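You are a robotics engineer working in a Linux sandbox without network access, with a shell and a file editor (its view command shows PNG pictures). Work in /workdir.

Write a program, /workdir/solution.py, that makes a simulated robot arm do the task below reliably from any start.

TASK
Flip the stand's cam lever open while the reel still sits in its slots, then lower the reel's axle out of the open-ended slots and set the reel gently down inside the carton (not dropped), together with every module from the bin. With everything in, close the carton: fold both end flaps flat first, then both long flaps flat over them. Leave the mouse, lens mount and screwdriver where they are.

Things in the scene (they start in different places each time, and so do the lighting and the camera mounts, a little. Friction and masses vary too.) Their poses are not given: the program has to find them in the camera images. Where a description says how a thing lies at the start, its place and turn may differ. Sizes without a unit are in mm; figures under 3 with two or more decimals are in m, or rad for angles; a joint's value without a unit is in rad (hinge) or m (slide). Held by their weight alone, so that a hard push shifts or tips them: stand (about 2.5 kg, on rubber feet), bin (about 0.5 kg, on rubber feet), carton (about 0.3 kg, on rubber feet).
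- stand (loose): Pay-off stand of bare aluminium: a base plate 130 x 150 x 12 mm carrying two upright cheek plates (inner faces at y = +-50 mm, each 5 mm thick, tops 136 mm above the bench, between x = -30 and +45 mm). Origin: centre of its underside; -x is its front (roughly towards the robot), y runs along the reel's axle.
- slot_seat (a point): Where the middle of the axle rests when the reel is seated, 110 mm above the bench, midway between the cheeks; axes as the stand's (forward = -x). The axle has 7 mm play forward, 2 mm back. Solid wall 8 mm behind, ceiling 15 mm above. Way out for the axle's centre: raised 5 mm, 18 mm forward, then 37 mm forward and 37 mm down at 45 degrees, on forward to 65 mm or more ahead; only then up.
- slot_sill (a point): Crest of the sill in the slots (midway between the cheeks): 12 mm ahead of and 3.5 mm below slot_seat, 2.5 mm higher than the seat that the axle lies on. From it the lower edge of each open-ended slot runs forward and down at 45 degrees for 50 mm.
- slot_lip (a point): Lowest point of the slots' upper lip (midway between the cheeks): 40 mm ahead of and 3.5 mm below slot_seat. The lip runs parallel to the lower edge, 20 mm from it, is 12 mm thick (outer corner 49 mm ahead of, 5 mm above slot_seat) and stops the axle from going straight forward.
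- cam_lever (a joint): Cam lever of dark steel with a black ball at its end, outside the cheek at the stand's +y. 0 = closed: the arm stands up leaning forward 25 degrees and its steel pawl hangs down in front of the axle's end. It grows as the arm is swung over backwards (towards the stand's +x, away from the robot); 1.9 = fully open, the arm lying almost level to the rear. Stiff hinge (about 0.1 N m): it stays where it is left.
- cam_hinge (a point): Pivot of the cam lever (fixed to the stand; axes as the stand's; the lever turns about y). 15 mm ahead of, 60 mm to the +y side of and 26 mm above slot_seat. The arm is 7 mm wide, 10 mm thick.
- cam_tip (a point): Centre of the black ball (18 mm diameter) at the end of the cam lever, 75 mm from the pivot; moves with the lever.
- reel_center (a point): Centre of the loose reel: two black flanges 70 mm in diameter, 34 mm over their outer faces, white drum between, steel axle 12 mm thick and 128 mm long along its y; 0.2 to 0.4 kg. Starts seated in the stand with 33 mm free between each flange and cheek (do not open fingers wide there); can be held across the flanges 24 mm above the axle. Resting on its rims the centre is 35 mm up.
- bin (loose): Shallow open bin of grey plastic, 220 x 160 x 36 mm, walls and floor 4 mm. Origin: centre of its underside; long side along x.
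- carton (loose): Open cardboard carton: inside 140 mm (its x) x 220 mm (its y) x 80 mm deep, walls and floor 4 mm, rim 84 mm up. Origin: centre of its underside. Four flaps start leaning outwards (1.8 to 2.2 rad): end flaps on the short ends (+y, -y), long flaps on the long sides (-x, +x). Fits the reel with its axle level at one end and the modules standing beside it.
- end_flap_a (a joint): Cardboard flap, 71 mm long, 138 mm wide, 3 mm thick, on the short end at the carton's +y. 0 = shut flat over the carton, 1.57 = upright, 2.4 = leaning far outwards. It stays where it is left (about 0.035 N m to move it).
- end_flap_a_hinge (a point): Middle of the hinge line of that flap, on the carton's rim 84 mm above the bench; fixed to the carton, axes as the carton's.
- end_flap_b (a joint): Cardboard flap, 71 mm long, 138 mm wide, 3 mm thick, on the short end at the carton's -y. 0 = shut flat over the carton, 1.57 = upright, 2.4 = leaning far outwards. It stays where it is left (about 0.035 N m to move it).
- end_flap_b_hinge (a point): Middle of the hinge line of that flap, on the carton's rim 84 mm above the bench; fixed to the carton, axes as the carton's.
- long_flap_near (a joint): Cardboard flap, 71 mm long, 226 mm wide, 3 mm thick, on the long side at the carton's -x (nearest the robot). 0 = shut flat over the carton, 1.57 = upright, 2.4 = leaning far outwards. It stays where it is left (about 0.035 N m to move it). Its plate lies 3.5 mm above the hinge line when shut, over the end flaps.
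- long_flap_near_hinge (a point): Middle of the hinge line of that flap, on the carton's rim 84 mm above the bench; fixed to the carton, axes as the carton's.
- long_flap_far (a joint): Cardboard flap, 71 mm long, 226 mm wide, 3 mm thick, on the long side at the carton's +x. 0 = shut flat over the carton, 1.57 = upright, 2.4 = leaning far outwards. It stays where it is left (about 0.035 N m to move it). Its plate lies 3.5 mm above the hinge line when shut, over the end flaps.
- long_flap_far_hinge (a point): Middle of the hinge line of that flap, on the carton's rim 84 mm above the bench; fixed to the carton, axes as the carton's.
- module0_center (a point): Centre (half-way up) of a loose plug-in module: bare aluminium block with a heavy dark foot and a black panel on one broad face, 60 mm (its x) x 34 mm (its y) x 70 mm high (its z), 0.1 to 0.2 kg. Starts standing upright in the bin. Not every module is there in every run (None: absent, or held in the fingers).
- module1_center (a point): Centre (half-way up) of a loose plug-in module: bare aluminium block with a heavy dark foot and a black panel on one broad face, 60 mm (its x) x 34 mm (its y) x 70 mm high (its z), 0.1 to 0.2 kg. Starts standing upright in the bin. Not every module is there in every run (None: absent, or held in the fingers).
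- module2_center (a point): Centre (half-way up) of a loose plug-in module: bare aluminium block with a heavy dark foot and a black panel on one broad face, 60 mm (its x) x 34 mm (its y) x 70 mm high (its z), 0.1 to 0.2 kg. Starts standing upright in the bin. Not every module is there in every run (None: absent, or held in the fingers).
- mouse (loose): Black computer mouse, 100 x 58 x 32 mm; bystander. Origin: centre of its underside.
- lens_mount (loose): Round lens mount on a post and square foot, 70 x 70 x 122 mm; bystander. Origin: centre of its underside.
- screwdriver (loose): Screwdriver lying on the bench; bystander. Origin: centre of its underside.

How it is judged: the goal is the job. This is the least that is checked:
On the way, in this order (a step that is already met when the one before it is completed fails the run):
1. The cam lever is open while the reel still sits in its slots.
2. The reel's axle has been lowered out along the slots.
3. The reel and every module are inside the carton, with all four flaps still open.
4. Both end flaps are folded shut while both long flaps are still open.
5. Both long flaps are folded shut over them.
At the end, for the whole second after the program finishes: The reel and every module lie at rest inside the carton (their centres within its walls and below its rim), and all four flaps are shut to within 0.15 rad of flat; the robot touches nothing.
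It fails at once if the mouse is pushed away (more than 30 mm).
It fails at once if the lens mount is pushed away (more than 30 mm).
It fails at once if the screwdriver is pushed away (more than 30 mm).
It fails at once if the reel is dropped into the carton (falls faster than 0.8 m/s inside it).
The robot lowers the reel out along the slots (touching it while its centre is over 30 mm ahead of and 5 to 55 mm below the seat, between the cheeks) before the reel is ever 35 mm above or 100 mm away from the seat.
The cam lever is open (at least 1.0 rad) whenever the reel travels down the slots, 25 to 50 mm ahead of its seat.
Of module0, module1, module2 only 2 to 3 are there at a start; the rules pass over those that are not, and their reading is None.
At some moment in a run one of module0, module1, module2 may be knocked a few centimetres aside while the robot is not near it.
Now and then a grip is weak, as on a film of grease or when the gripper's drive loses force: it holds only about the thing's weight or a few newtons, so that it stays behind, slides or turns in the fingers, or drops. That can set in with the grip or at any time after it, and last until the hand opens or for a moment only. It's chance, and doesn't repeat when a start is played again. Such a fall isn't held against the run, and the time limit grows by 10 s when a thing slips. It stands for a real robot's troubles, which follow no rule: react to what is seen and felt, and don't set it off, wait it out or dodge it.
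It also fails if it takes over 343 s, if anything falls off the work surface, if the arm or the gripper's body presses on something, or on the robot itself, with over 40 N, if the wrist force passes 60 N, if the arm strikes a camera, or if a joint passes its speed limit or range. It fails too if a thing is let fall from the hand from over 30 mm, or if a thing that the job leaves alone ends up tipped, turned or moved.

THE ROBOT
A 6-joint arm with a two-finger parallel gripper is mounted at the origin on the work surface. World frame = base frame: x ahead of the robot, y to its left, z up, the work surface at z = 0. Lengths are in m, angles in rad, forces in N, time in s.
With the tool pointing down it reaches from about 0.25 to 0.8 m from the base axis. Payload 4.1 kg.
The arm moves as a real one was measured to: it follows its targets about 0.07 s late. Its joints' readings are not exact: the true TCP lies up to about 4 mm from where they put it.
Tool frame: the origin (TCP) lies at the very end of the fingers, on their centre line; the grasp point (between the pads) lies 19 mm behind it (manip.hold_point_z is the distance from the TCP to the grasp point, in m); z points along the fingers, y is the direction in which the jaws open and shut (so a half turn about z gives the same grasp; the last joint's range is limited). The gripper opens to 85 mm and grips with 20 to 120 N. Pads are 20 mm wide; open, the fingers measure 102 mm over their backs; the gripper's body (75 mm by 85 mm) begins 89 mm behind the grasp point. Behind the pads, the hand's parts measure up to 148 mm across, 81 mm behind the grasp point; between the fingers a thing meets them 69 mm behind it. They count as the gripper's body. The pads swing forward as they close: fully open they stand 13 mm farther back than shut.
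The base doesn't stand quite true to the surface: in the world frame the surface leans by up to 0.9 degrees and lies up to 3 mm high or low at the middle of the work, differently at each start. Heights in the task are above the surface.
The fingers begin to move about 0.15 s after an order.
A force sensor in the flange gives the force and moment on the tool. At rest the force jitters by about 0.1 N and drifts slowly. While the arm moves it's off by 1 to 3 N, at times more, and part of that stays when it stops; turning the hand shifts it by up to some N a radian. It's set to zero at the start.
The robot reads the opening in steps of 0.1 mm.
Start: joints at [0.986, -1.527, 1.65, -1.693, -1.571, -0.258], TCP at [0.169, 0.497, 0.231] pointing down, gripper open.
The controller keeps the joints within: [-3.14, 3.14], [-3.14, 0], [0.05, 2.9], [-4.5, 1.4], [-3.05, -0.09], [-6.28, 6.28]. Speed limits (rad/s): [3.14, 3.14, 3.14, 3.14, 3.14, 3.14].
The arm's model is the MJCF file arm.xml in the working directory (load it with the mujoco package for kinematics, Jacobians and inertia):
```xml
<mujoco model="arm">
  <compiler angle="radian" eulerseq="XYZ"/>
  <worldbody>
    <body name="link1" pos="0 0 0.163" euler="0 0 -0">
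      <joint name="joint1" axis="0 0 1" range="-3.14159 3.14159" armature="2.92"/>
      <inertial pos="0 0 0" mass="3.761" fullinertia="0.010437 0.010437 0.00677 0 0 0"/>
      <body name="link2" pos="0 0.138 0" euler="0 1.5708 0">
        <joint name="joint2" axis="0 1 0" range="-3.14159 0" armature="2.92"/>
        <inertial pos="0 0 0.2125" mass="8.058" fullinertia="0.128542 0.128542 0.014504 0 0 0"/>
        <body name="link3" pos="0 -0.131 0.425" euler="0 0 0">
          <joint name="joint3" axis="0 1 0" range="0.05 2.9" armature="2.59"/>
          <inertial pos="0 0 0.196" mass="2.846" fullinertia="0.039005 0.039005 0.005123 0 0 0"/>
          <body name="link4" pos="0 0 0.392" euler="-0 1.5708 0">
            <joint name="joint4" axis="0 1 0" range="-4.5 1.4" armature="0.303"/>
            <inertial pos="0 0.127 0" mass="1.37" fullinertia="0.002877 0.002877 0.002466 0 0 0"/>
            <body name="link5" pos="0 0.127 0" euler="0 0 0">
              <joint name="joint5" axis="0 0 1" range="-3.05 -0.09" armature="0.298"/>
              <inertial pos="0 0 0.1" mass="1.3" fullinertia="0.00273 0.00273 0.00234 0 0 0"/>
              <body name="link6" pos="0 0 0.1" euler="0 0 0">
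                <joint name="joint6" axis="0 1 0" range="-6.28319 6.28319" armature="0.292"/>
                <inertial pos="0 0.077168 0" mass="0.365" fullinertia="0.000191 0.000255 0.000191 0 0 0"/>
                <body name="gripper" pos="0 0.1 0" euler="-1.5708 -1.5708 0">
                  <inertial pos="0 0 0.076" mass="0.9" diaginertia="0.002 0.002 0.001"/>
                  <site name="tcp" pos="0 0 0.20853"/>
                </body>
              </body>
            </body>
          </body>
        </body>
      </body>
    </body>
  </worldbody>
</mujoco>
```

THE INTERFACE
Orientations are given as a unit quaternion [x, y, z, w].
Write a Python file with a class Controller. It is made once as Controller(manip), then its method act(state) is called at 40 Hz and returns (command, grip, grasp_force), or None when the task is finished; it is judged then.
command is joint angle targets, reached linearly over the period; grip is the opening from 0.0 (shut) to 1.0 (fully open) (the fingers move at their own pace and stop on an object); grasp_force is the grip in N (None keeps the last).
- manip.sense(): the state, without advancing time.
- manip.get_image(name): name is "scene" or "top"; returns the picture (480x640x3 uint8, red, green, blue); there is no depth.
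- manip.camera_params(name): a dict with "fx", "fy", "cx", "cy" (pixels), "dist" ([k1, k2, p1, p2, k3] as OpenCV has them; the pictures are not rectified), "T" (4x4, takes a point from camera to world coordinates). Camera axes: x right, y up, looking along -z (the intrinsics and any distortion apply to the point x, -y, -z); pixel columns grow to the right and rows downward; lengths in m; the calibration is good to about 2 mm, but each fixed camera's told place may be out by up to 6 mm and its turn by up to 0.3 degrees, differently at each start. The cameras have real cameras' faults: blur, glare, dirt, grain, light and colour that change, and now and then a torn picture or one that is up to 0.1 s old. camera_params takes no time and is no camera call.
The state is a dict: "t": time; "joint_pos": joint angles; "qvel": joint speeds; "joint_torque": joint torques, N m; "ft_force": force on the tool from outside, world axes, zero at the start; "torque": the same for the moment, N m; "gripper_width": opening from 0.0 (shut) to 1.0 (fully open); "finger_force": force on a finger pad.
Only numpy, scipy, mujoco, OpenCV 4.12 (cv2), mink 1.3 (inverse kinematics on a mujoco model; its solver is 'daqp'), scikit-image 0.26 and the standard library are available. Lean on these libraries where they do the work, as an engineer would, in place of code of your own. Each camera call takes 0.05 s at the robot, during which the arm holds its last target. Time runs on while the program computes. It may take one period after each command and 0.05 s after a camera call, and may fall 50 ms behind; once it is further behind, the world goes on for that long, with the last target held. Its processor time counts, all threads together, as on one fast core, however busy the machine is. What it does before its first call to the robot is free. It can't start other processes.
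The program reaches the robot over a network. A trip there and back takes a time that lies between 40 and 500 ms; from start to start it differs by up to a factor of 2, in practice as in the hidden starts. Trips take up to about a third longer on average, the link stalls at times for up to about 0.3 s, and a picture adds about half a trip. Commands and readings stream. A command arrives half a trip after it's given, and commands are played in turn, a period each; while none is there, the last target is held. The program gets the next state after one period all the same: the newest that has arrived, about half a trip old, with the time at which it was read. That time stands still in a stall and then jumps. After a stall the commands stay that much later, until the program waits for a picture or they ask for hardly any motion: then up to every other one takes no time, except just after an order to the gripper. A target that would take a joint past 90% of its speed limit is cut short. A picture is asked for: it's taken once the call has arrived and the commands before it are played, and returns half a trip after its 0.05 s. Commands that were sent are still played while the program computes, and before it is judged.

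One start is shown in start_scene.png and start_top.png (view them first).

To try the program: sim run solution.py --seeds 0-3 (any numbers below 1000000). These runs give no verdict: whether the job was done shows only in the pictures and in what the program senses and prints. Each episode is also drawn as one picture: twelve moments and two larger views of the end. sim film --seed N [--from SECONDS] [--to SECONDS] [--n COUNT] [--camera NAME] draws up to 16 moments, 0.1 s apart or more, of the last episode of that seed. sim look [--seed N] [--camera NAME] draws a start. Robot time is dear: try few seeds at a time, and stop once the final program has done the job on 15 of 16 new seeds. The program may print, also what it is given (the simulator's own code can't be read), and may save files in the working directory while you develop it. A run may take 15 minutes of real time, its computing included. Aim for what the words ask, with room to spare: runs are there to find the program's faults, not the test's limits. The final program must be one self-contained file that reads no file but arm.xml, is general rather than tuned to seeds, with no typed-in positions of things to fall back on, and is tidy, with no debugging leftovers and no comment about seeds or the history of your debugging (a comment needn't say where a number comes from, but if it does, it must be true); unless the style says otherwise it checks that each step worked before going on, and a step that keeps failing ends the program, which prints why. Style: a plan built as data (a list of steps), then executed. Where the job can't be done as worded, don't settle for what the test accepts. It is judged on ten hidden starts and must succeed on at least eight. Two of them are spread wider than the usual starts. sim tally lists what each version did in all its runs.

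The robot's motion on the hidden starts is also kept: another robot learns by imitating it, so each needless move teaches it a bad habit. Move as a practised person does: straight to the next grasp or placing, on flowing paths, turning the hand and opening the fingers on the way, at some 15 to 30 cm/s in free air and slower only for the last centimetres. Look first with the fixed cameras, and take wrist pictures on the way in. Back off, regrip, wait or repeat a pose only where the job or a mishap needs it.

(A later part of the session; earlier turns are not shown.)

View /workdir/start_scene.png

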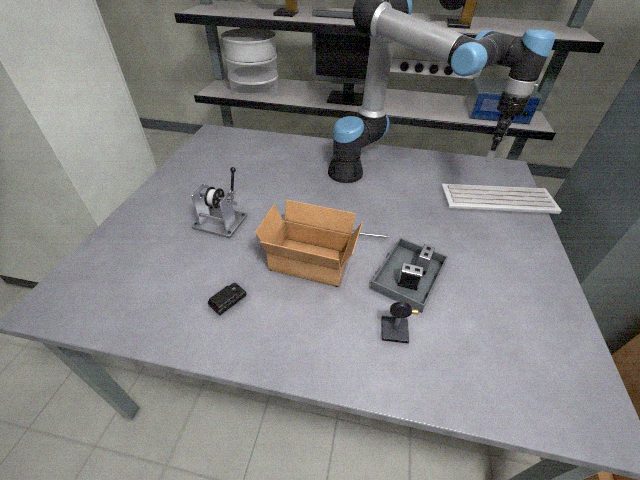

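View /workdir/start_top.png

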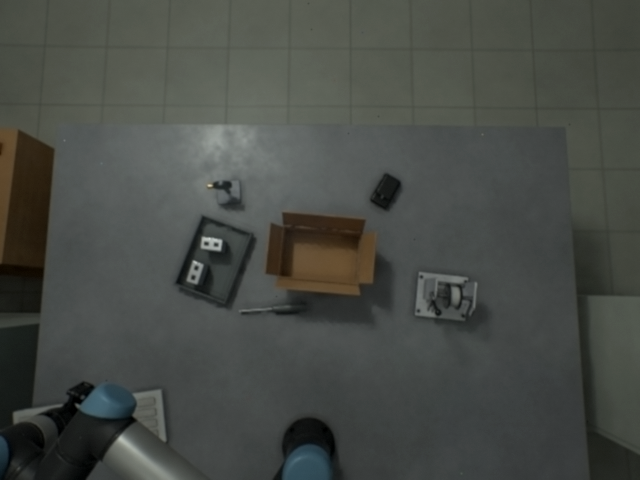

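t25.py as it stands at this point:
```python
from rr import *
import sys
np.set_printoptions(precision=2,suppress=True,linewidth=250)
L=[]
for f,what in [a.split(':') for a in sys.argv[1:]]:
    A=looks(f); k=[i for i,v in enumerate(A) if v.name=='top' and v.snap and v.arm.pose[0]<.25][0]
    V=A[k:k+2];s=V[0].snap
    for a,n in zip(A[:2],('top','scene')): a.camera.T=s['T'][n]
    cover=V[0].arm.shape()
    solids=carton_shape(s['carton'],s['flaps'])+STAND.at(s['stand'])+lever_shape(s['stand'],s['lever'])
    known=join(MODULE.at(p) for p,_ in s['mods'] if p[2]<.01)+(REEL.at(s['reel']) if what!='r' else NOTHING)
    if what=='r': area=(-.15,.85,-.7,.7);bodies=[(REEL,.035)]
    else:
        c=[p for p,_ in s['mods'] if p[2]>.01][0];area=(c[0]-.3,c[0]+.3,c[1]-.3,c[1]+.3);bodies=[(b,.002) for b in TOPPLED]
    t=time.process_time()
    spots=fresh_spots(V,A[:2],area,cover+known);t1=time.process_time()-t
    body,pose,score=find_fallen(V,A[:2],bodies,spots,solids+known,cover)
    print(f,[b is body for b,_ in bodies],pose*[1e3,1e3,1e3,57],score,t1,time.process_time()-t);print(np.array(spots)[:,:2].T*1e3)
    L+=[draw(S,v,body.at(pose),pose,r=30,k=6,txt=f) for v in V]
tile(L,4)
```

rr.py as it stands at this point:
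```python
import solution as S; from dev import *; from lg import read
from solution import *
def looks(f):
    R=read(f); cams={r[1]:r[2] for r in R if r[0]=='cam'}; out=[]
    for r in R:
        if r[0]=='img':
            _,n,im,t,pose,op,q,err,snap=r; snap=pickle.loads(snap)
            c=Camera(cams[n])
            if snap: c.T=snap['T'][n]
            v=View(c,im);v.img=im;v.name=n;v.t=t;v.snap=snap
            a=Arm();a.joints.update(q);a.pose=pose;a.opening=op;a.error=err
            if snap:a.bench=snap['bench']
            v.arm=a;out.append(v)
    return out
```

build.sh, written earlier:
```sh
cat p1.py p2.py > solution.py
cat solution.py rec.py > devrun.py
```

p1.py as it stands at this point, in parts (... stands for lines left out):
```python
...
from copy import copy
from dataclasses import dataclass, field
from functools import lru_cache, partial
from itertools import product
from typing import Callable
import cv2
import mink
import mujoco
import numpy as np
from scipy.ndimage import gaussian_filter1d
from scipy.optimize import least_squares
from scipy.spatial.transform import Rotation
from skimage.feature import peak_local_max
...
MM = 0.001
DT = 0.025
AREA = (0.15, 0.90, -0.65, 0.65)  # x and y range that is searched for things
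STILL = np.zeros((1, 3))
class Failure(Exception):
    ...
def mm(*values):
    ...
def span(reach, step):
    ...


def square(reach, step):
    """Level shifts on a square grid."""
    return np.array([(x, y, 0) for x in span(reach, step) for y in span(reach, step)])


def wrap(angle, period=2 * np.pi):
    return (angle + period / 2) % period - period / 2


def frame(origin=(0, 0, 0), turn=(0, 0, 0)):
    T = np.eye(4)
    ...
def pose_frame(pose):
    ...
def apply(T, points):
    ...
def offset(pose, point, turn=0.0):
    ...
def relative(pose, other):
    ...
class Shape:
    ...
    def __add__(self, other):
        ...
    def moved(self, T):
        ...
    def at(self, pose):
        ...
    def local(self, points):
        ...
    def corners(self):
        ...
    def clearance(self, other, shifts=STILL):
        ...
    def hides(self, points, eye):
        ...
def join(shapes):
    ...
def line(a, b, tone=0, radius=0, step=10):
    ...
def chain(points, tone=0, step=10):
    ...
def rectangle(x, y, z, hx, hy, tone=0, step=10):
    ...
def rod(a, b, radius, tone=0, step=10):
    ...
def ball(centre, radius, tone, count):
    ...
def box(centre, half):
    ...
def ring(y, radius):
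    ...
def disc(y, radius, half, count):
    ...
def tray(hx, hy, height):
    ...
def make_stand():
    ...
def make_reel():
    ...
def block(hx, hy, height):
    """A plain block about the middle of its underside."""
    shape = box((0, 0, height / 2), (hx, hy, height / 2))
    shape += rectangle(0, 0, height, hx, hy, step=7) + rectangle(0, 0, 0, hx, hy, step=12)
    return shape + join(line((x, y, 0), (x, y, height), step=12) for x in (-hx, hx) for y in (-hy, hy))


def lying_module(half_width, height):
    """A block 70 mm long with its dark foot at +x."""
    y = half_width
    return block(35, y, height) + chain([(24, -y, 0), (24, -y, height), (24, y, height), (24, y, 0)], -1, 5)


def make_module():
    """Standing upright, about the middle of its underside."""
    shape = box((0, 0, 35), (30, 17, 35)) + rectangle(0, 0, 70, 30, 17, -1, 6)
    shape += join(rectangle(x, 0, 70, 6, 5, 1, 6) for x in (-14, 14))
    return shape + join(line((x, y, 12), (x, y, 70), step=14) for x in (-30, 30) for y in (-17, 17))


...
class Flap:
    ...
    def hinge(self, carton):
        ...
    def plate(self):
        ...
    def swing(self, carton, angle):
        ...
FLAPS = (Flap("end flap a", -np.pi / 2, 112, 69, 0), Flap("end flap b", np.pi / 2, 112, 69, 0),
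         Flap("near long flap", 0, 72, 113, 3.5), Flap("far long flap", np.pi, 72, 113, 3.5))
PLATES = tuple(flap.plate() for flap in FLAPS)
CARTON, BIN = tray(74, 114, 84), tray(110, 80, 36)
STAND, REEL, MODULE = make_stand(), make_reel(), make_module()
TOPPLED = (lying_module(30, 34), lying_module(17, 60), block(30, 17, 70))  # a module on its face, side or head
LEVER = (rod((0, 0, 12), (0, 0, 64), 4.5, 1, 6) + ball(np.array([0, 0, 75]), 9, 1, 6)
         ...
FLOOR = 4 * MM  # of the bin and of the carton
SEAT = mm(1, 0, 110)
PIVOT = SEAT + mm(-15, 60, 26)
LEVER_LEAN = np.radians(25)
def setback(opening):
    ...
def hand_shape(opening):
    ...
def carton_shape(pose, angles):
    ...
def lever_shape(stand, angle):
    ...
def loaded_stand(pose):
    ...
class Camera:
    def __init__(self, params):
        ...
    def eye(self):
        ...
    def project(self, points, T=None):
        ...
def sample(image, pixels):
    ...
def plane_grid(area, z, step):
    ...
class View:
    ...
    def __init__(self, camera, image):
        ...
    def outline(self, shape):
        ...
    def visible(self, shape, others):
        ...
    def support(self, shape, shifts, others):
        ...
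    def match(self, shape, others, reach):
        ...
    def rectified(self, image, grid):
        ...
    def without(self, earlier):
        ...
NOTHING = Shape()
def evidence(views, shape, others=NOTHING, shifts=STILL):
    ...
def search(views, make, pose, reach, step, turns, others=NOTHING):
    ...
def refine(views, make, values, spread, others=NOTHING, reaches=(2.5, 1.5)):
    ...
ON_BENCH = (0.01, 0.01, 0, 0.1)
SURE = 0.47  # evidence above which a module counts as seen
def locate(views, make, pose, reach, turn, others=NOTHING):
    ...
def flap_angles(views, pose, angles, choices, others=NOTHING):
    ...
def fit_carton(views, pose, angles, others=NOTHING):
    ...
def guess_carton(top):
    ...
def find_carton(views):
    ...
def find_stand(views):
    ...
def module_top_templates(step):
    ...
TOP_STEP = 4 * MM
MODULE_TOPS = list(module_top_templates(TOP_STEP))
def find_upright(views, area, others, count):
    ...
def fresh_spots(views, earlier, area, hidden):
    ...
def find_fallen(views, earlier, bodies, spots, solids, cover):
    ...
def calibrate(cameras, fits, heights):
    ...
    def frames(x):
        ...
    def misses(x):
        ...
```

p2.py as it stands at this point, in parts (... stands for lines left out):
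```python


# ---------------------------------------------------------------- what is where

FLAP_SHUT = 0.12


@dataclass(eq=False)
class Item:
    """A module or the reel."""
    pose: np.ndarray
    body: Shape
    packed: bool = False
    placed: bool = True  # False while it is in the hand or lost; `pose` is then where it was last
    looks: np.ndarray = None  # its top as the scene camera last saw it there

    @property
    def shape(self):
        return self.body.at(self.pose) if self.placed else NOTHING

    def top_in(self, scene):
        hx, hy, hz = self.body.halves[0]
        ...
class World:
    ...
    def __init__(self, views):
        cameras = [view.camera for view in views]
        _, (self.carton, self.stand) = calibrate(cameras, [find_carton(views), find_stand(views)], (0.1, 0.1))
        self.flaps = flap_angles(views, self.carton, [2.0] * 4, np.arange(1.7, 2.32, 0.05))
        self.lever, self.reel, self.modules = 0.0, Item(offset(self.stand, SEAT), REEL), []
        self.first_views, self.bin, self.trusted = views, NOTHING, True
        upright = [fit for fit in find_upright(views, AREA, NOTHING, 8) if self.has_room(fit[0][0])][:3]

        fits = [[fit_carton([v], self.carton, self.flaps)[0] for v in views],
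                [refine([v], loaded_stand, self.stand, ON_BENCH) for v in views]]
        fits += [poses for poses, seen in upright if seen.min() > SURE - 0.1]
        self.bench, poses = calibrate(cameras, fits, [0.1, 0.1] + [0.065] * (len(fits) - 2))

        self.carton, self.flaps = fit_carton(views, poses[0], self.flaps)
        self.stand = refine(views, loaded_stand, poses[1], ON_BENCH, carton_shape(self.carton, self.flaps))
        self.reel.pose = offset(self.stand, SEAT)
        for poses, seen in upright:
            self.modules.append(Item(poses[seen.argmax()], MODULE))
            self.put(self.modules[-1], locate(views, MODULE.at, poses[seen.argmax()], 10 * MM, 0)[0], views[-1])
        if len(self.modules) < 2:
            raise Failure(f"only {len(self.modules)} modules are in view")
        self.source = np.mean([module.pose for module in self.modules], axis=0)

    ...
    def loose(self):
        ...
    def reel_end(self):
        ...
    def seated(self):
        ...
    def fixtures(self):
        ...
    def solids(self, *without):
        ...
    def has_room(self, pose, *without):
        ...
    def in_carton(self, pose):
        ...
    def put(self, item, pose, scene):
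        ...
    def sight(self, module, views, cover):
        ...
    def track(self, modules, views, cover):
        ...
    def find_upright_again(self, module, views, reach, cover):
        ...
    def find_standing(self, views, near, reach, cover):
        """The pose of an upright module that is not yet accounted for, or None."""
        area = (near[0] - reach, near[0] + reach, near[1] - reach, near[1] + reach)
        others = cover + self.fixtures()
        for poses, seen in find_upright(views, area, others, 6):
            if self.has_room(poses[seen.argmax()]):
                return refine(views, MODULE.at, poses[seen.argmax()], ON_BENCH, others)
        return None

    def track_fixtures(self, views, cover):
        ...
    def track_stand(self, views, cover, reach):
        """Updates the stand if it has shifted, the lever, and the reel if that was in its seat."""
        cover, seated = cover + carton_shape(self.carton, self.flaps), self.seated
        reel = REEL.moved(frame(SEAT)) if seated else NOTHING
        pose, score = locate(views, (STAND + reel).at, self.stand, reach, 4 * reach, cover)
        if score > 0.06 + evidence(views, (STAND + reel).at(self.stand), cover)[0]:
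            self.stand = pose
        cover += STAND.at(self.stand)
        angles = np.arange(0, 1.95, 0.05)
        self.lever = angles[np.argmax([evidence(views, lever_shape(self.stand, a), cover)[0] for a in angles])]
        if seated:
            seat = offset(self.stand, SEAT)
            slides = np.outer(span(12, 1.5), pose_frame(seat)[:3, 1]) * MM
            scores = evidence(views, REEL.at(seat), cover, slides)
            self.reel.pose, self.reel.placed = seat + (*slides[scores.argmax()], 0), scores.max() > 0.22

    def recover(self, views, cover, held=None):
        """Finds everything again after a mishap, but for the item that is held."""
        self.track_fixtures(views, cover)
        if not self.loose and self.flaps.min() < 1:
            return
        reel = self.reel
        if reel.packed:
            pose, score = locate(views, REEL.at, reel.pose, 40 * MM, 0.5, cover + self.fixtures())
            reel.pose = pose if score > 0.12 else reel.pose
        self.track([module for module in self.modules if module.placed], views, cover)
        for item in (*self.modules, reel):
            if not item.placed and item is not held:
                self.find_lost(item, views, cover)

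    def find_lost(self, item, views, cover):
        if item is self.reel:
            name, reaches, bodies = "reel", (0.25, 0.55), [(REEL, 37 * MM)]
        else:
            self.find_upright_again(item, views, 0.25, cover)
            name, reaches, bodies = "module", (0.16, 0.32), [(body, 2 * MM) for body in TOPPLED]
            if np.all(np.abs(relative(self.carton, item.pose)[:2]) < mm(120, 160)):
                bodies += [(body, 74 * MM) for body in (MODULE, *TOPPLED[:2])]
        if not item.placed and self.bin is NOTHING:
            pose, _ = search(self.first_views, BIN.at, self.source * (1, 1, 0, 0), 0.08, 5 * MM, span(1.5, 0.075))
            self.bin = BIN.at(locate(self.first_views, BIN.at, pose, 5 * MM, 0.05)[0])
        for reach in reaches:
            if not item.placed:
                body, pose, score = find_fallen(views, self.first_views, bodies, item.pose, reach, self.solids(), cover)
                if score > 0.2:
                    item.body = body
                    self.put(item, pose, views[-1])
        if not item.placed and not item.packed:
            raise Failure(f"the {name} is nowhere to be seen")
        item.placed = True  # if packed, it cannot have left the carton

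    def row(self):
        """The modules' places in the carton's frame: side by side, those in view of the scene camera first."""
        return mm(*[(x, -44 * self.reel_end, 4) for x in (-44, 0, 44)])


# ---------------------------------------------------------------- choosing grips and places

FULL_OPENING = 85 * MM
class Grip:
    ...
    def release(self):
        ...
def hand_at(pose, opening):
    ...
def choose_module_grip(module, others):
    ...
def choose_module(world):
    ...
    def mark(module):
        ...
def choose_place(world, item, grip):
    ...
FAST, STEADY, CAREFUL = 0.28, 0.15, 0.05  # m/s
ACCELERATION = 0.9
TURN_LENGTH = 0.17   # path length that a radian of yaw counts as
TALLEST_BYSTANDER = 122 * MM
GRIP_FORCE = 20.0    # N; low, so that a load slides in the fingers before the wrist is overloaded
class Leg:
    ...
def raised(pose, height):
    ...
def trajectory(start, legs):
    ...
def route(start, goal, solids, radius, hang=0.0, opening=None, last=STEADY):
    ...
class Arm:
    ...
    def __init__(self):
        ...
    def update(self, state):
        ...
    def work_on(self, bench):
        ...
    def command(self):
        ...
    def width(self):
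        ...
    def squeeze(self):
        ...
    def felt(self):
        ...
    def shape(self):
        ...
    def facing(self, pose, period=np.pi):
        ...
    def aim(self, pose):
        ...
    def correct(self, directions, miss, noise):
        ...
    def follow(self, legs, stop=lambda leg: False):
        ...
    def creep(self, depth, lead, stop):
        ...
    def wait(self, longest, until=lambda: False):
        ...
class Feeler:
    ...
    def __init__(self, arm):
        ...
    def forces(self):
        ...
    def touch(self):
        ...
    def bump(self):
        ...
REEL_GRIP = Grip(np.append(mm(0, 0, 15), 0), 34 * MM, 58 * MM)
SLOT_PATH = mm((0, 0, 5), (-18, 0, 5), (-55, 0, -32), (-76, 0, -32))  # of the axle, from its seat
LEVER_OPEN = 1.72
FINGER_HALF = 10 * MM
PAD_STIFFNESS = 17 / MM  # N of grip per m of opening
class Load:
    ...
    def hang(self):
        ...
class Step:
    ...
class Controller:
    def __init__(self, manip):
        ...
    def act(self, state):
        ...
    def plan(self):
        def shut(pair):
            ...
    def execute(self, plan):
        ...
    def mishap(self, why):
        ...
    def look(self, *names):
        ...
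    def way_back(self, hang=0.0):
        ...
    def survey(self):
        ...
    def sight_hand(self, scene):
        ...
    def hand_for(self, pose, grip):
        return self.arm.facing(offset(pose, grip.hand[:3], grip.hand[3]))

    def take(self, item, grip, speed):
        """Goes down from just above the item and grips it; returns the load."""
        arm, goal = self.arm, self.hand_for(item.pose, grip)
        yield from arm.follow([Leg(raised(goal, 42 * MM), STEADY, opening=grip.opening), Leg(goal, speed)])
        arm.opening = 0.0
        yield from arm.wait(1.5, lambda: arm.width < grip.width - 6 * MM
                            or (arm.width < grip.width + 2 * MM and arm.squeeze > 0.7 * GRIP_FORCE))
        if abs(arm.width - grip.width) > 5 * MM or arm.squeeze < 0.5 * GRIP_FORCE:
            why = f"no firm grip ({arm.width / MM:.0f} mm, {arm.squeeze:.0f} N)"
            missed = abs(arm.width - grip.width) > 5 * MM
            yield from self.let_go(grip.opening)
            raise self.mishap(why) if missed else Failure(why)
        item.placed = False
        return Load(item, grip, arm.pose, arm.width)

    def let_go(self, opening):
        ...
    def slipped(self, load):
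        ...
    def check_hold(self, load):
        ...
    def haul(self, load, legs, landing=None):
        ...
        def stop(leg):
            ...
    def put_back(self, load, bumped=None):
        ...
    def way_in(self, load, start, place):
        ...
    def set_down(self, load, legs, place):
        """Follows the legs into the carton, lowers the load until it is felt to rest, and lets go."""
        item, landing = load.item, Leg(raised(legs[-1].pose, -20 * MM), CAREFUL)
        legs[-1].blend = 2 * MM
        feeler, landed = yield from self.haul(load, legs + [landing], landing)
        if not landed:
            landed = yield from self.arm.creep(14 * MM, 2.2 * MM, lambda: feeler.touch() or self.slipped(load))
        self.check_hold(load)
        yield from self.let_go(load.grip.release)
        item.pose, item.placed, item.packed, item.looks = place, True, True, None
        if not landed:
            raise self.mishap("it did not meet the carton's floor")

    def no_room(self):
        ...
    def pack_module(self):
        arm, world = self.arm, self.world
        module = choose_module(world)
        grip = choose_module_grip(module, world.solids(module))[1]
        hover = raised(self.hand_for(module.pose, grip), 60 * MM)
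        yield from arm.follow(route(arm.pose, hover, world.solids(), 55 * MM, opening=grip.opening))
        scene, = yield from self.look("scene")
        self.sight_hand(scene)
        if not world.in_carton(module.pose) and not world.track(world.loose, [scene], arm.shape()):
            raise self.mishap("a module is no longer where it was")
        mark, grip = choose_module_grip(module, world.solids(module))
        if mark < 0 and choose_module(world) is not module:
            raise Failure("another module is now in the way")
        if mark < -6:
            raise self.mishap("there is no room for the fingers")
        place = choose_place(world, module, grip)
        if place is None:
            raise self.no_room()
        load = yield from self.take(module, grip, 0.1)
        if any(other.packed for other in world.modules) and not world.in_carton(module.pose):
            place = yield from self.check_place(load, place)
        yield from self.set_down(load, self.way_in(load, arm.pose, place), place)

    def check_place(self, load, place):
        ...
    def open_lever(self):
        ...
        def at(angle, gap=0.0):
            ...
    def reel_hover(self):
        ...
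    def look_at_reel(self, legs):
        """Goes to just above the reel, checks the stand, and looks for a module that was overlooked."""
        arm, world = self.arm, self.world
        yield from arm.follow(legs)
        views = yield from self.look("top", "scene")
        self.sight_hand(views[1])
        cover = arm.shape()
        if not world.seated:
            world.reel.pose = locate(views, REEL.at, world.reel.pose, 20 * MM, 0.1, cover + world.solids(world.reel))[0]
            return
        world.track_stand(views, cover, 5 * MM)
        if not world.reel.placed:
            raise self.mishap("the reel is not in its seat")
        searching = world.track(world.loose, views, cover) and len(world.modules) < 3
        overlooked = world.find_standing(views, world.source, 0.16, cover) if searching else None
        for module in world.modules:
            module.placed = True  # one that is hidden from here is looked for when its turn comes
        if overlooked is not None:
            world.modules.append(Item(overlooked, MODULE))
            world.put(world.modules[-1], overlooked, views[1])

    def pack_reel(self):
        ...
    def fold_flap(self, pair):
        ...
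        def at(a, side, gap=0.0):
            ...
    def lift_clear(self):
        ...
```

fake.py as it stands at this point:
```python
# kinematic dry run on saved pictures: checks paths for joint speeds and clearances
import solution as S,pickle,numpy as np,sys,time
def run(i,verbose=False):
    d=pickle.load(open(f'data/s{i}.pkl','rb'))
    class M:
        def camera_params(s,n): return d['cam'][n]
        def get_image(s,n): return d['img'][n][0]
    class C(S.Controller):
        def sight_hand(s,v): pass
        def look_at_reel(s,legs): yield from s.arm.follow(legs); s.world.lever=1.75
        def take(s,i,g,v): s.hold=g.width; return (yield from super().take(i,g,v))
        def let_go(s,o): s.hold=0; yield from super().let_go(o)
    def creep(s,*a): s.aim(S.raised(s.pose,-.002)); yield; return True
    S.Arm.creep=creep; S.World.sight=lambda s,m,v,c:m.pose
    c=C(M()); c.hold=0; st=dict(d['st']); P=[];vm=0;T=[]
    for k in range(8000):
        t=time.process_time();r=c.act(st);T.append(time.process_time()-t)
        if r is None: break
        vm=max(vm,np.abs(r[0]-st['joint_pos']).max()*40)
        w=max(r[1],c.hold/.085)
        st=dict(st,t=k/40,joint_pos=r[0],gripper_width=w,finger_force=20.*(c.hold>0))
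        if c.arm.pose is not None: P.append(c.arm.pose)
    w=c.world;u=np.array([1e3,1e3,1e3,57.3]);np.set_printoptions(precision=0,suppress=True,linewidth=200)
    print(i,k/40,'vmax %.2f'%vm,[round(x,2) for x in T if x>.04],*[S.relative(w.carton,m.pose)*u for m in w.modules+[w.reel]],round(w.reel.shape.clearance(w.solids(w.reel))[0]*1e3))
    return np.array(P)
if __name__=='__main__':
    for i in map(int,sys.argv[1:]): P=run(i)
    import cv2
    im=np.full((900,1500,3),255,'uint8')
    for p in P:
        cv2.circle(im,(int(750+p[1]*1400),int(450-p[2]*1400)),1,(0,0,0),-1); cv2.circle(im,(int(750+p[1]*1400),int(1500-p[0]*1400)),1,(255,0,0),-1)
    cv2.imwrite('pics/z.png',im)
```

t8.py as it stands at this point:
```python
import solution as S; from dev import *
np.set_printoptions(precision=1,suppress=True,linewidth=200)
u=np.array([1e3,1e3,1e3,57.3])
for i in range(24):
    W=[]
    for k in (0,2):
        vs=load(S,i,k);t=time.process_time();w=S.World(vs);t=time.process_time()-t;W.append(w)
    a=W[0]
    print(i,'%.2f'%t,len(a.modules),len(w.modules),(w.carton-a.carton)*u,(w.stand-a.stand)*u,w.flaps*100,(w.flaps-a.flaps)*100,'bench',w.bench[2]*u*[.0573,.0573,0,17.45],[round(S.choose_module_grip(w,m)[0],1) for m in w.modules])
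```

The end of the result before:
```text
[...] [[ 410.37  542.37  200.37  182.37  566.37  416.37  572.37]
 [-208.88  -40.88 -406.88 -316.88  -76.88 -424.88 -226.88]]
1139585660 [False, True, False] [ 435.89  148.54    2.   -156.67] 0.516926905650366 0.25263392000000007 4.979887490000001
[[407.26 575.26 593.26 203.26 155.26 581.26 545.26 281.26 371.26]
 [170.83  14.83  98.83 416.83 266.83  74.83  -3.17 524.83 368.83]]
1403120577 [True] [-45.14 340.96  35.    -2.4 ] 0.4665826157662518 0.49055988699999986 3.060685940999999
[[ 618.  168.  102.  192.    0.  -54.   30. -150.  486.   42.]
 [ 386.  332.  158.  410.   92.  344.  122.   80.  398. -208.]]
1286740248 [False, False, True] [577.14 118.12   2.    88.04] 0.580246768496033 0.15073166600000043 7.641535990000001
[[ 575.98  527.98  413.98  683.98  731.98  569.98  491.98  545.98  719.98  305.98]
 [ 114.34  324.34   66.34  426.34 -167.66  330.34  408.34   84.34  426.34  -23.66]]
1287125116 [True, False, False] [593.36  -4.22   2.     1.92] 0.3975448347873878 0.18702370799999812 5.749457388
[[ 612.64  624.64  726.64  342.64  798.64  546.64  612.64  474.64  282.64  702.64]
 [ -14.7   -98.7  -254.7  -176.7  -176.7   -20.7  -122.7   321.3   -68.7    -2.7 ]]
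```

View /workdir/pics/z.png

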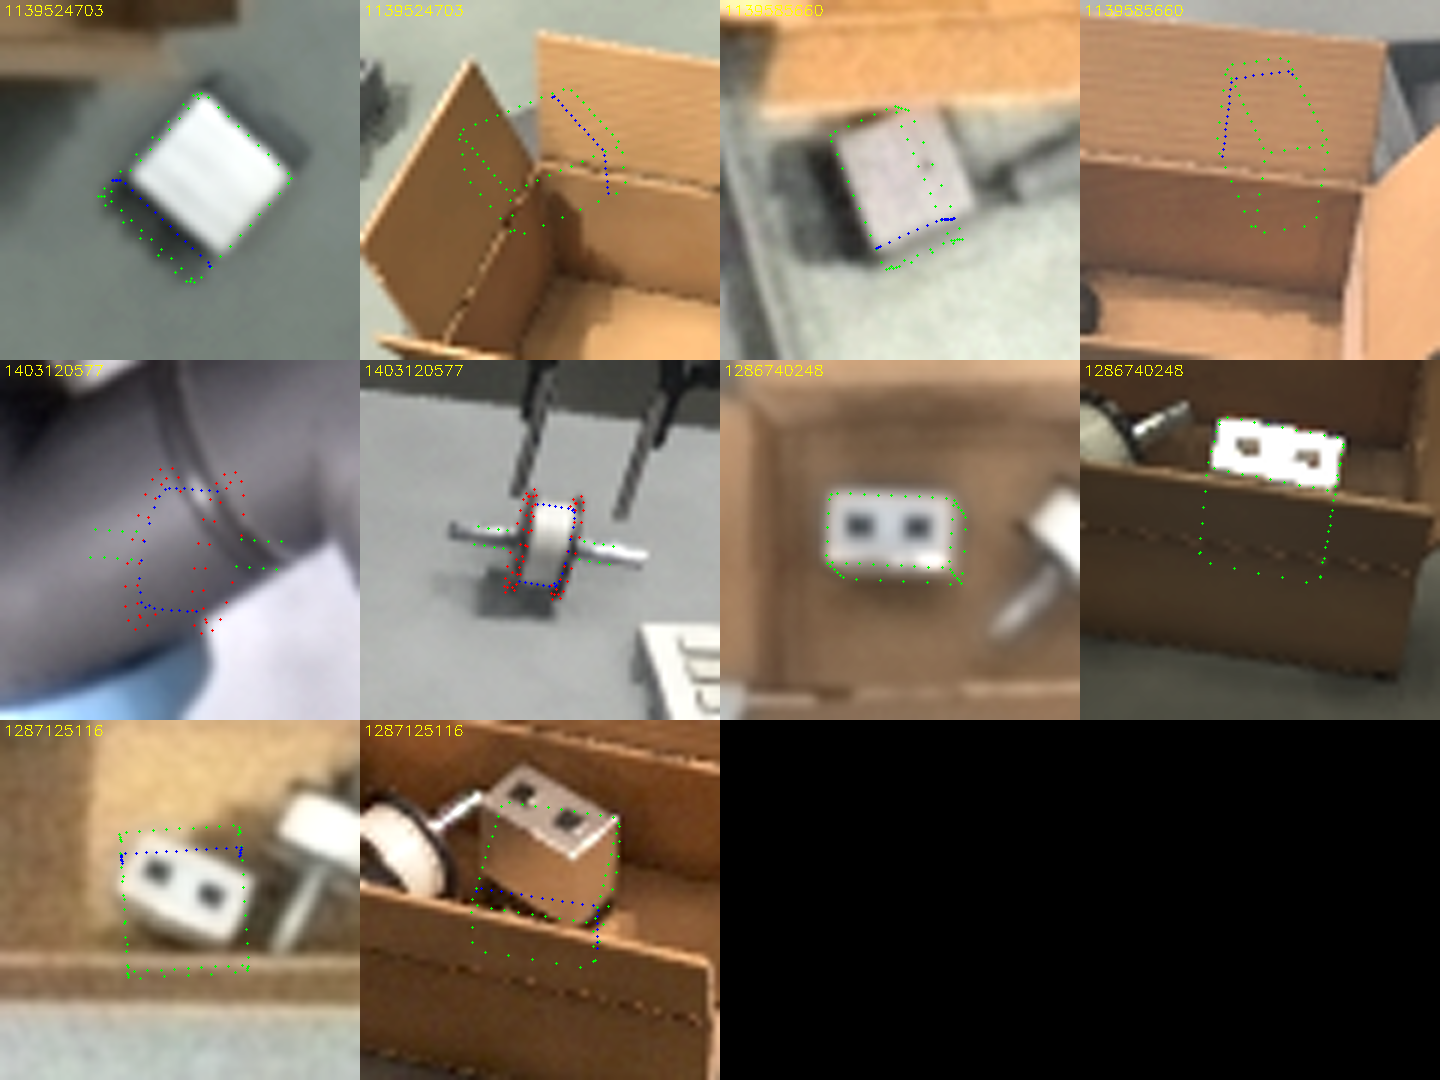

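```bash
cd /workdir && export OMP_NUM_THREADS=1 OPENBLAS_NUM_THREADS=1 && python - <<'E'
s=open('p1.py').read()
a=s.index('def lying_module');b=s.index('def make_module')
s=s[:a]+'''def lying_module(half_width, height):
    """About the middle of its underside, with its dark foot at +x."""
    y, z = half_width, height
    shape = box((0, 0, z / 2), (35, y, z / 2)) + rectangle(-5, 0, z, 30, y, step=4) + rectangle(30, 0, z, 5, y, 1, 7)
    return shape + rectangle(0, 0, 0, 35, y, step=20)


'''+s[b:]
open('p1.py','w').write(s)
E
sh build.sh; python t25.py 1139524703:m 1139585660:m
```

View /workdir/pics/z.png

```text
1139524703 [True, False, False] [ 431.29 -231.79    2.    139.03] 0.6306147949774229 0.438574633 4.33337601
[[ 410.37  542.37  200.37  182.37  566.37  416.37  572.37]
 [-208.88  -40.88 -406.88 -316.88  -76.88 -424.88 -226.88]]
1139585660 [True, False, False] [443.11 146.93   2.   109.84] 0.5215143202167953 0.3084415010000008 5.701273463
[[407.26 575.26 593.26 203.26 155.26 581.26 545.26 281.26 371.26]
 [170.83  14.83  98.83 416.83 266.83  74.83  -3.17 524.83 368.83]]
```

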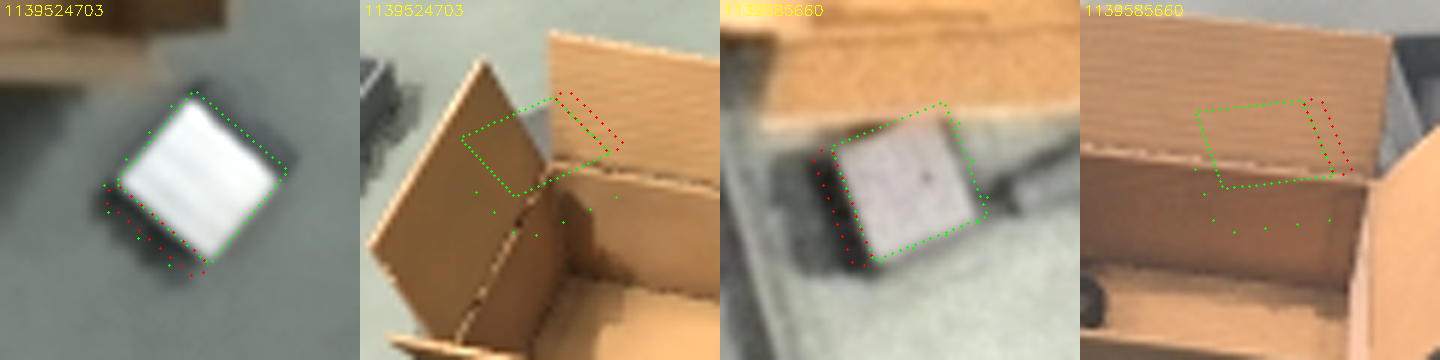

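```bash
cd /workdir && export OMP_NUM_THREADS=1 OPENBLAS_NUM_THREADS=1 && cat > t26.py <<'E'
from rr import *
import sys
for f in ['834116270','833347166','833032284','959695729','963567397']:
    R=[r for r in read(f) if r[0]=='st'];a=Arm();o=[]
    for k in range(20,len(R)-1):
        r=R[k]
        if np.allclose(R[k-16][2],r[2]) and not np.allclose(R[k+1][2],r[2]):
            a.state=r[1];a.error=r[6];a.bench=r[7];o.append((round(r[1]['t'],1),round((a.felt[2]-r[2][2])*1e3,2)))
    print(f,[(float(x),float(y)) for x,y in o])
E
python t26.py
```

```text
834116270 [(7.5, 0.02), (18.2, 0.03), (26.9, 0.0)]
833347166 [(9.0, 0.14), (19.4, 0.01), (27.2, -0.01), (35.8, 0.01)]
833032284 [(10.0, 0.18), (21.2, 0.06), (29.5, 0.04), (39.2, 0.05)]
959695729 [(9.6, 0.1), (20.6, -0.0), (28.4, 0.01)]
963567397 [(7.2, 0.03), (18.4, 0.04), (27.6, 0.05), (37.7, 0.04)]
```

```bash
cd /workdir && export OMP_NUM_THREADS=1 OPENBLAS_NUM_THREADS=1 && python - <<'E'
s=open('p1.py').read()
s=s.replace("rectangle(-5, 0, z, 30, y, step=4) + rectangle(30, 0, z, 5, y, 1, 7)","rectangle(-6, 0, z, 29, y, step=4) + rectangle(29, 0, z, 6, y, 1, 7)")
open('p1.py','w').write(s)
s=open('p2.py').read()
def rep(a,b):
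    global s
    assert s.count(a)==1,(s.count(a),a); s=s.replace(a,b)
rep('''    looks: np.ndarray = None  # its top as the scene camera last saw it there
''','''    fallen: bool = False  # lying wherever it came to rest after a drop
    looks: np.ndarray = None  # its top as the scene camera last saw it there
''')
rep('''        self.first_views, self.bin, self.trusted = views, NOTHING, True
''','''        self.first_views, self.trusted = views, True
        self.bin, self.snags = NOTHING, NOTHING  # known only once a thing has fallen
''')
rep('''            scores = evidence(views, REEL.at(seat), cover, slides)
            self.reel.pose, self.reel.placed = seat + (*slides[scores.argmax()], 0), scores.max() > 0.22
''','''            scores = evidence(views, REEL.at(seat), cover + lever_shape(self.stand, self.lever), slides)
            self.reel.pose, self.reel.placed = seat + (*slides[scores.argmax()], 0), scores.max() > REEL_SEEN
''')
rep('FLAP_SHUT = 0.12\n','FLAP_SHUT = 0.12\nREEL_SEEN = 0.14  # evidence\n')
rep('score > 0.12 else reel.pose','score > REEL_SEEN else reel.pose')
a=s.index('    def find_lost');b=s.index('    def row(')
s=s[:a]+'''    def find_lost(self, item, views, cover):
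        """Finds an item that has been dropped or knocked over. The reel may have rolled anywhere."""
        if item is self.reel:
            name, area, bodies = "reel", (-0.2, AREA[1], *AREA[2:]), [(REEL, 37 * MM)]
        else:
            name, area, bodies = "module", around(item.pose, 0.3), [(body, 2 * MM) for body in TOPPLED]
            self.find_upright_again(item, views, 0.3, cover)
            if np.all(np.abs(relative(self.carton, item.pose)[:2]) < mm(120, 160)):
                bodies += [(body, 74 * MM) for body in (MODULE, *TOPPLED[:2])]  # on top of what is packed
        if self.bin is NOTHING:
            pose, _ = search(self.first_views, BIN.at, self.source * (1, 1, 0, 0), 0.08, 5 * MM, span(1.5, 0.075))
            self.bin = BIN.at(locate(self.first_views, BIN.at, pose, 5 * MM, 0.05)[0])
        if not item.placed:
            known = join(other.shape for other in (*self.modules, self.reel))
            spots = fresh_spots(views, self.first_views, area, cover + known)
            body, pose, score = find_fallen(views, self.first_views, bodies, spots, self.solids(), cover)
            if score > 0.25:
                item.body = body
                self.put(item, pose, views[-1])
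        if not item.placed and not item.packed:
            raise Failure(f"the {name} is nowhere to be seen")
        item.placed = item.fallen = True  # if packed and unseen, it cannot have left the carton

'''+s[b:]
rep('''        area = (near[0] - reach, near[0] + reach, near[1] - reach, near[1] + reach)
        others = cover + self.fixtures()
        for poses, seen in find_upright(views, area, others, 6):''','''        others = cover + self.fixtures()
        for poses, seen in find_upright(views, around(near, reach), others, 6):''')
rep('''        yield from arm.follow([Leg(raised(goal, 42 * MM), STEADY, opening=grip.opening), Leg(goal, speed)])
''','''        if item.fallen:
            yield from self.feel_way_down(item, grip, goal)
        else:
            yield from arm.follow([Leg(raised(goal, 42 * MM), STEADY, opening=grip.opening), Leg(goal, speed)])
''')
rep('''    def let_go(''','''    def feel_way_down(self, item, grip, goal):
        """Creeps past the top of a fallen item, whose pose is less sure; notes where a finger snags."""
        arm, feeler = self.arm, Feeler(self.arm)
        level = item.shape.corners()[..., 2].max() - setback(grip.opening) - goal[2]
        yield from arm.follow([Leg(raised(goal, level + 20 * MM), STEADY, opening=grip.opening),
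                               Leg(raised(goal, level + 6 * MM), CAREFUL)])
        if ((yield from arm.creep(min(14 * MM, level + 6 * MM), 0.9 * MM, feeler.touch))
                or (yield from arm.creep(arm.pose[2] - goal[2], 1.1 * MM, feeler.touch))):
            tips = join(box((0, s * (grip.opening / 2 / MM + 4), 10), (4, 4, 10)) for s in (-1, 1))
            self.world.snags += tips.at(arm.pose)
            raise Failure("a finger came down on something")

    def let_go(''')
rep('''        item.pose, item.placed, item.packed, item.looks = place, True, True, None
''','''        item.pose, item.placed, item.packed, item.fallen, item.looks = place, True, True, False, None
''')
rep('''        grip = choose_module_grip(module, world.solids(module))[1]
        hover =''','''        mark, grip = choose_module_grip(module, world.solids(module) + world.snags)
        if mark < -6:
            raise Failure("there is no room for the fingers")
        hover =''')
rep('''        mark, grip = choose_module_grip(module, world.solids(module))
        if mark < 0 and choose_module(world) is not module:
            raise Failure("another module is now in the way")
        if mark < -6:
            raise self.mishap("there is no room for the fingers")
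''','''        mark, grip = choose_module_grip(module, world.solids(module) + world.snags)
        if mark < -6 or (mark < 0 and choose_module(world) is not module):
            raise Failure("something is now in the way of the fingers")
''')
rep('''            world.reel.pose = locate(views, REEL.at, world.reel.pose, 20 * MM, 0.1, cover + world.solids(world.reel))[0]
            return
''','''            others = cover + world.solids(world.reel)
            world.reel.pose, score = locate(views, REEL.at, world.reel.pose, 20 * MM, 0.1, others)
            world.reel.placed = score > REEL_SEEN
            if not world.reel.placed:
                raise self.mishap("the reel is no longer where it was")
            return
''')
rep('''        return self.arm.facing(offset(pose, grip.hand[:3], grip.hand[3]))
''','''        if not 0.22 < np.linalg.norm(pose[:2]) < 0.9:
            raise Failure("it is out of reach")
        return self.arm.facing(offset(pose, grip.hand[:3], grip.hand[3]))
''')
open('p2.py','w').write(s)
s=open('p1.py').read()
rep('''def wrap(angle''','''def around(pose, reach):
    """The x and y range of a square about the pose."""
    return pose[0] - reach, pose[0] + reach, pose[1] - reach, pose[1] + reach


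def wrap(angle''')
open('p1.py','w').write(s)
E
sh build.sh; sed -i 's/round(S.choose_module_grip(w,m)\[0\],1)/round(float(S.choose_module_grip(m,w.solids(m))[0]),1)/' t8.py; python t8.py; cat fake.py | head -60
```

```text
0 1.31 3 3 [ 0.1  0.1  0.  -0. ] [-0.1 -0.   0.   0.1] [217.9 203.7 198.  216.3] [-0.2  0.1  0.3 -0.2] bench [ 0.   0.1  0.  -1. ] [20.0, 20.0, 20.0]
1 1.32 3 3 [ 0.1 -0.1  0.  -0. ] [ 0.2 -0.2  0.  -0.2] [214.3 192.8 202.8 186.9] [ 0.  -0.3 -0.1 -0.2] bench [0.  0.4 0.  1.3] [20.0, 20.0, 20.0]
2 1.52 2 2 [ 1.3  0.1  0.  -0.1] [0.1 0.  0.  0. ] [207.5 195.5 206.5 192.4] [ 0.2 -0.3  2.5  1.1] bench [ 0.1  0.7  0.  -0.7] [20.0, 20.0]
3 1.25 2 2 [0.1 0.  0.  0. ] [-0. -0.  0. -0.] [194.8 213.6 218.2 184.4] [-0.1  0.1  0.4 -0.1] bench [ 0. -0.  0. -1.] [20.0, 20.0]
4 1.26 3 3 [-0.  -0.1  0.  -0. ] [-0. -0.  0. -0.] [197.6 188.8 187.9 222.6] [-0.4  0.   0.   0.1] bench [-0.1  0.1  0.   1.3] [20.0, 20.0, 20.0]
5 2.20 3 3 [ 0.5 -0.   0.   0.1] [-0.  0.  0. -0.] [211.1 202.9 199.1 192.6] [ 0.3  0.   0.9 -0.7] bench [-0.1  0.5  0.   0.9] [20.0, 20.0, 20.0]
6 1.47 2 2 [ 0.  0.  0. -0.] [-0.1 -0.   0.   0. ] [207.  211.2 186.9 204.6] [ 0. -0.  0. -0.] bench [ 0.   0.2  0.  -0.1] [20.0, 20.0]
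7 1.33 3 3 [ 0.3 -0.1  0.  -0. ] [ 0.1 -0.   0.  -0.1] [218.5 217.  181.7 194.7] [ 0.2 -0.6  0.6 -0.4] bench [-0.   0.   0.   0.1] [20.0, 20.0, 20.0]
8 1.57 2 2 [ 0.1  0.1  0.  -0. ] [0.1 0.1 0.  0. ] [214.2 190.9 196.3 196. ] [ 0.1  0.1 -0.1 -0. ] bench [ 0.  -0.1  0.  -1.2] [20.0, 20.0]
9 1.25 2 2 [-0.3 -0.1  0.   0. ] [ 0.1  0.2  0.  -0.1] [216.  212.7 186.8 193.1] [ 0.4 -0.  -1.1  0.1] bench [-0.1  0.1  0.   2.1] [20.0, 20.0]
10 1.34 2 2 [ 0.   0.1  0.  -0. ] [0.1 0.  0.  0. ] [219.9 207.  193.4 184.6] [ 0.1  0.1  0.  -0.1] bench [ 0.1 -0.1  0.  -1.4] [17.0, 20.0]
11 1.27 2 2 [-0.1 -0.   0.  -0. ] [ 0.1 -0.   0.  -0.1] [195.9 207.9 193.1 209.9] [ 0.2  0.  -0.2  0.2] bench [-0.   0.4  0.   0.4] [20.0, 20.0]
12 1.41 3 3 [-0.  0.  0.  0.] [-0.  -0.1  0.  -0. ] [211.3 202.3 214.7 202.2] [-0.   0.1 -0.3  0.1] bench [ 0.1 -0.4  0.  -1.6] [20.0, 20.0, 20.0]
13 1.18 3 3 [ 0.1 -0.   0.   0.1] [ 0.  -0.   0.   0.1] [208.1 213.8 203.4 222. ] [-0.  -0.2 -0.1 -0.2] bench [-0.1  0.1  0.   1.1] [20.0, 18.0, 20.0]
14 1.24 2 2 [ 0.  0.  0. -0.] [ 0. -0.  0. -0.] [207.1 190.3 185.9 214.7] [-0.1  0.1  0.2  0.2] bench [ 0.   0.4  0.  -0.7] [20.0, 20.0]
15 1.30 3 3 [ 0.1 -0.4  0.  -0.1] [-0.3 -0.1  0.  -0.2] [208.9 205.9 218.1 220.9] [ 0.5 -0.4  0.5 -0.1] bench [-0.1 -0.2  0.   0.3] [20.0, 20.0, 20.0]
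16 2.06 2 2 [ 0.1 -0.1  0.   0.1] [ 0.1 -0.   0.  -0. ] [209.1 180.6 219.5 199.9] [ 0.1 -0.1 -3.2 -0. ] bench [ 0.  -0.1  0.  -1.1] [20.0, 20.0]
17 1.48 3 3 [ 0.1 -0.   0.   0. ] [ 0.1 -0.   0.   0. ] [191.8 191.4 194.7 206.4] [ 0.   0.   0.  -0.1] bench [ 0.1  0.5  0.  -1.7] [20.0, 20.0, 20.0]
18 1.33 2 2 [ 0.  -0.1  0.  -0. ] [ 0.   0.   0.  -0.1] [209.5 212.3 190.3 189.3] [-0.1 -0.1  0.3  0.1] bench [ 0.1 -0.1  0.  -0.8] [20.0, 20.0]
19 1.26 2 2 [-0.   0.1  0.   0. ] [-0.   0.   0.  -0.1] [183.5 197.2 181.3 184.8] [ 0.1  0.2 -0.   0. ] bench [-0.1  0.1  0.   1.8] [20.0, 20.0]
20 1.32 2 2 [-0.3 -0.1  0.   0. ] [-0.1  0.   0.   0. ] [209.4 207.5 184.3 221.3] [ 0.3  0.  -0.3  0.3] bench [ 0.1 -0.4  0.  -0.9] [20.0, 20.0]
21 1.21 2 2 [ 0. -0.  0.  0.] [-0. -0.  0.  0.] [216.8 194.4 207.5 182.4] [-0.4  0.2  0.1  0. ] bench [0.  0.1 0.  0.5] [20.0, 20.0]
22 1.95 3 3 [ 0.3 -0.   0.   0.1] [ 0. -0.  0.  0.] [208.8 221.2 205.5 205.4] [ 0.  -0.2  0.6 -0.2] bench [-0.1 -0.   0.   0.5] [20.0, 20.0, 20.0]
23 1.23 3 3 [0. 0. 0. 0.] [0. 0. 0. 0.] [216.4 213.5 214.8 197.9] [-0.1  0.   0.1 -0. ] bench [-0.  -0.   0.   0.5] [11.5, 19.4, 20.0]
# kinematic dry run on saved pictures: checks paths for joint speeds and clearances
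import solution as S,pickle,numpy as np,sys,time
def run(i,verbose=False):
    d=pickle.load(open(f'data/s{i}.pkl','rb'))
    class M:
        def camera_params(s,n): return d['cam'][n]
        def get_image(s,n): return d['img'][n][0]
    class C(S.Controller):
        def sight_hand(s,v): pass
        def look_at_reel(s,legs): yield from s.arm.follow(legs); s.world.lever=1.75
        def take(s,i,g,v): s.hold=g.width; return (yield from super().take(i,g,v))
        def let_go(s,o): s.hold=0; yield from super().let_go(o)
    def creep(s,*a): s.aim(S.raised(s.pose,-.002)); yield; return True
    S.Arm.creep=creep; S.World.sight=lambda s,m,v,c:m.pose
    c=C(M()); c.hold=0; st=dict(d['st']); P=[];vm=0;T=[]
    for k in range(8000):
        t=time.process_time();r=c.act(st);T.append(time.process_time()-t)
        if r is None: break
        vm=max(vm,np.abs(r[0]-st['joint_pos']).max()*40)
        w=max(r[1],c.hold/.085)
        st=dict(st,t=k/40,joint_pos=r[0],gripper_width=w,finger_force=20.*(c.hold>0))
        if c.arm.pose is not None: P.append(c.arm.pose)
    w=c.world;u=np.array([1e3,1e3,1e3,57.3]);np.set_printoptions(precision=0,suppress=True,linewidth=200)
    print(i,k/40,'vmax %.2f'%vm,[round(x,2) for x in T if x>.04],*[S.relative(w.carton,m.pose)*u for m in w.modules+[w.reel]],round(w.reel.shape.clearance(w.solids(w.reel))[0]*1e3))
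    return np.array(P)
if __name__=='__main__':
    for i in map(int,sys.argv[1:]): P=run(i)
    import cv2
    im=np.full((900,1500,3),255,'uint8')
    for p in P:
        cv2.circle(im,(int(750+p[1]*1400),int(450-p[2]*1400)),1,(0,0,0),-1); cv2.circle(im,(int(750+p[1]*1400),int(1500-p[0]*1400)),1,(255,0,0),-1)
    cv2.imwrite('pics/z.png',im)
```

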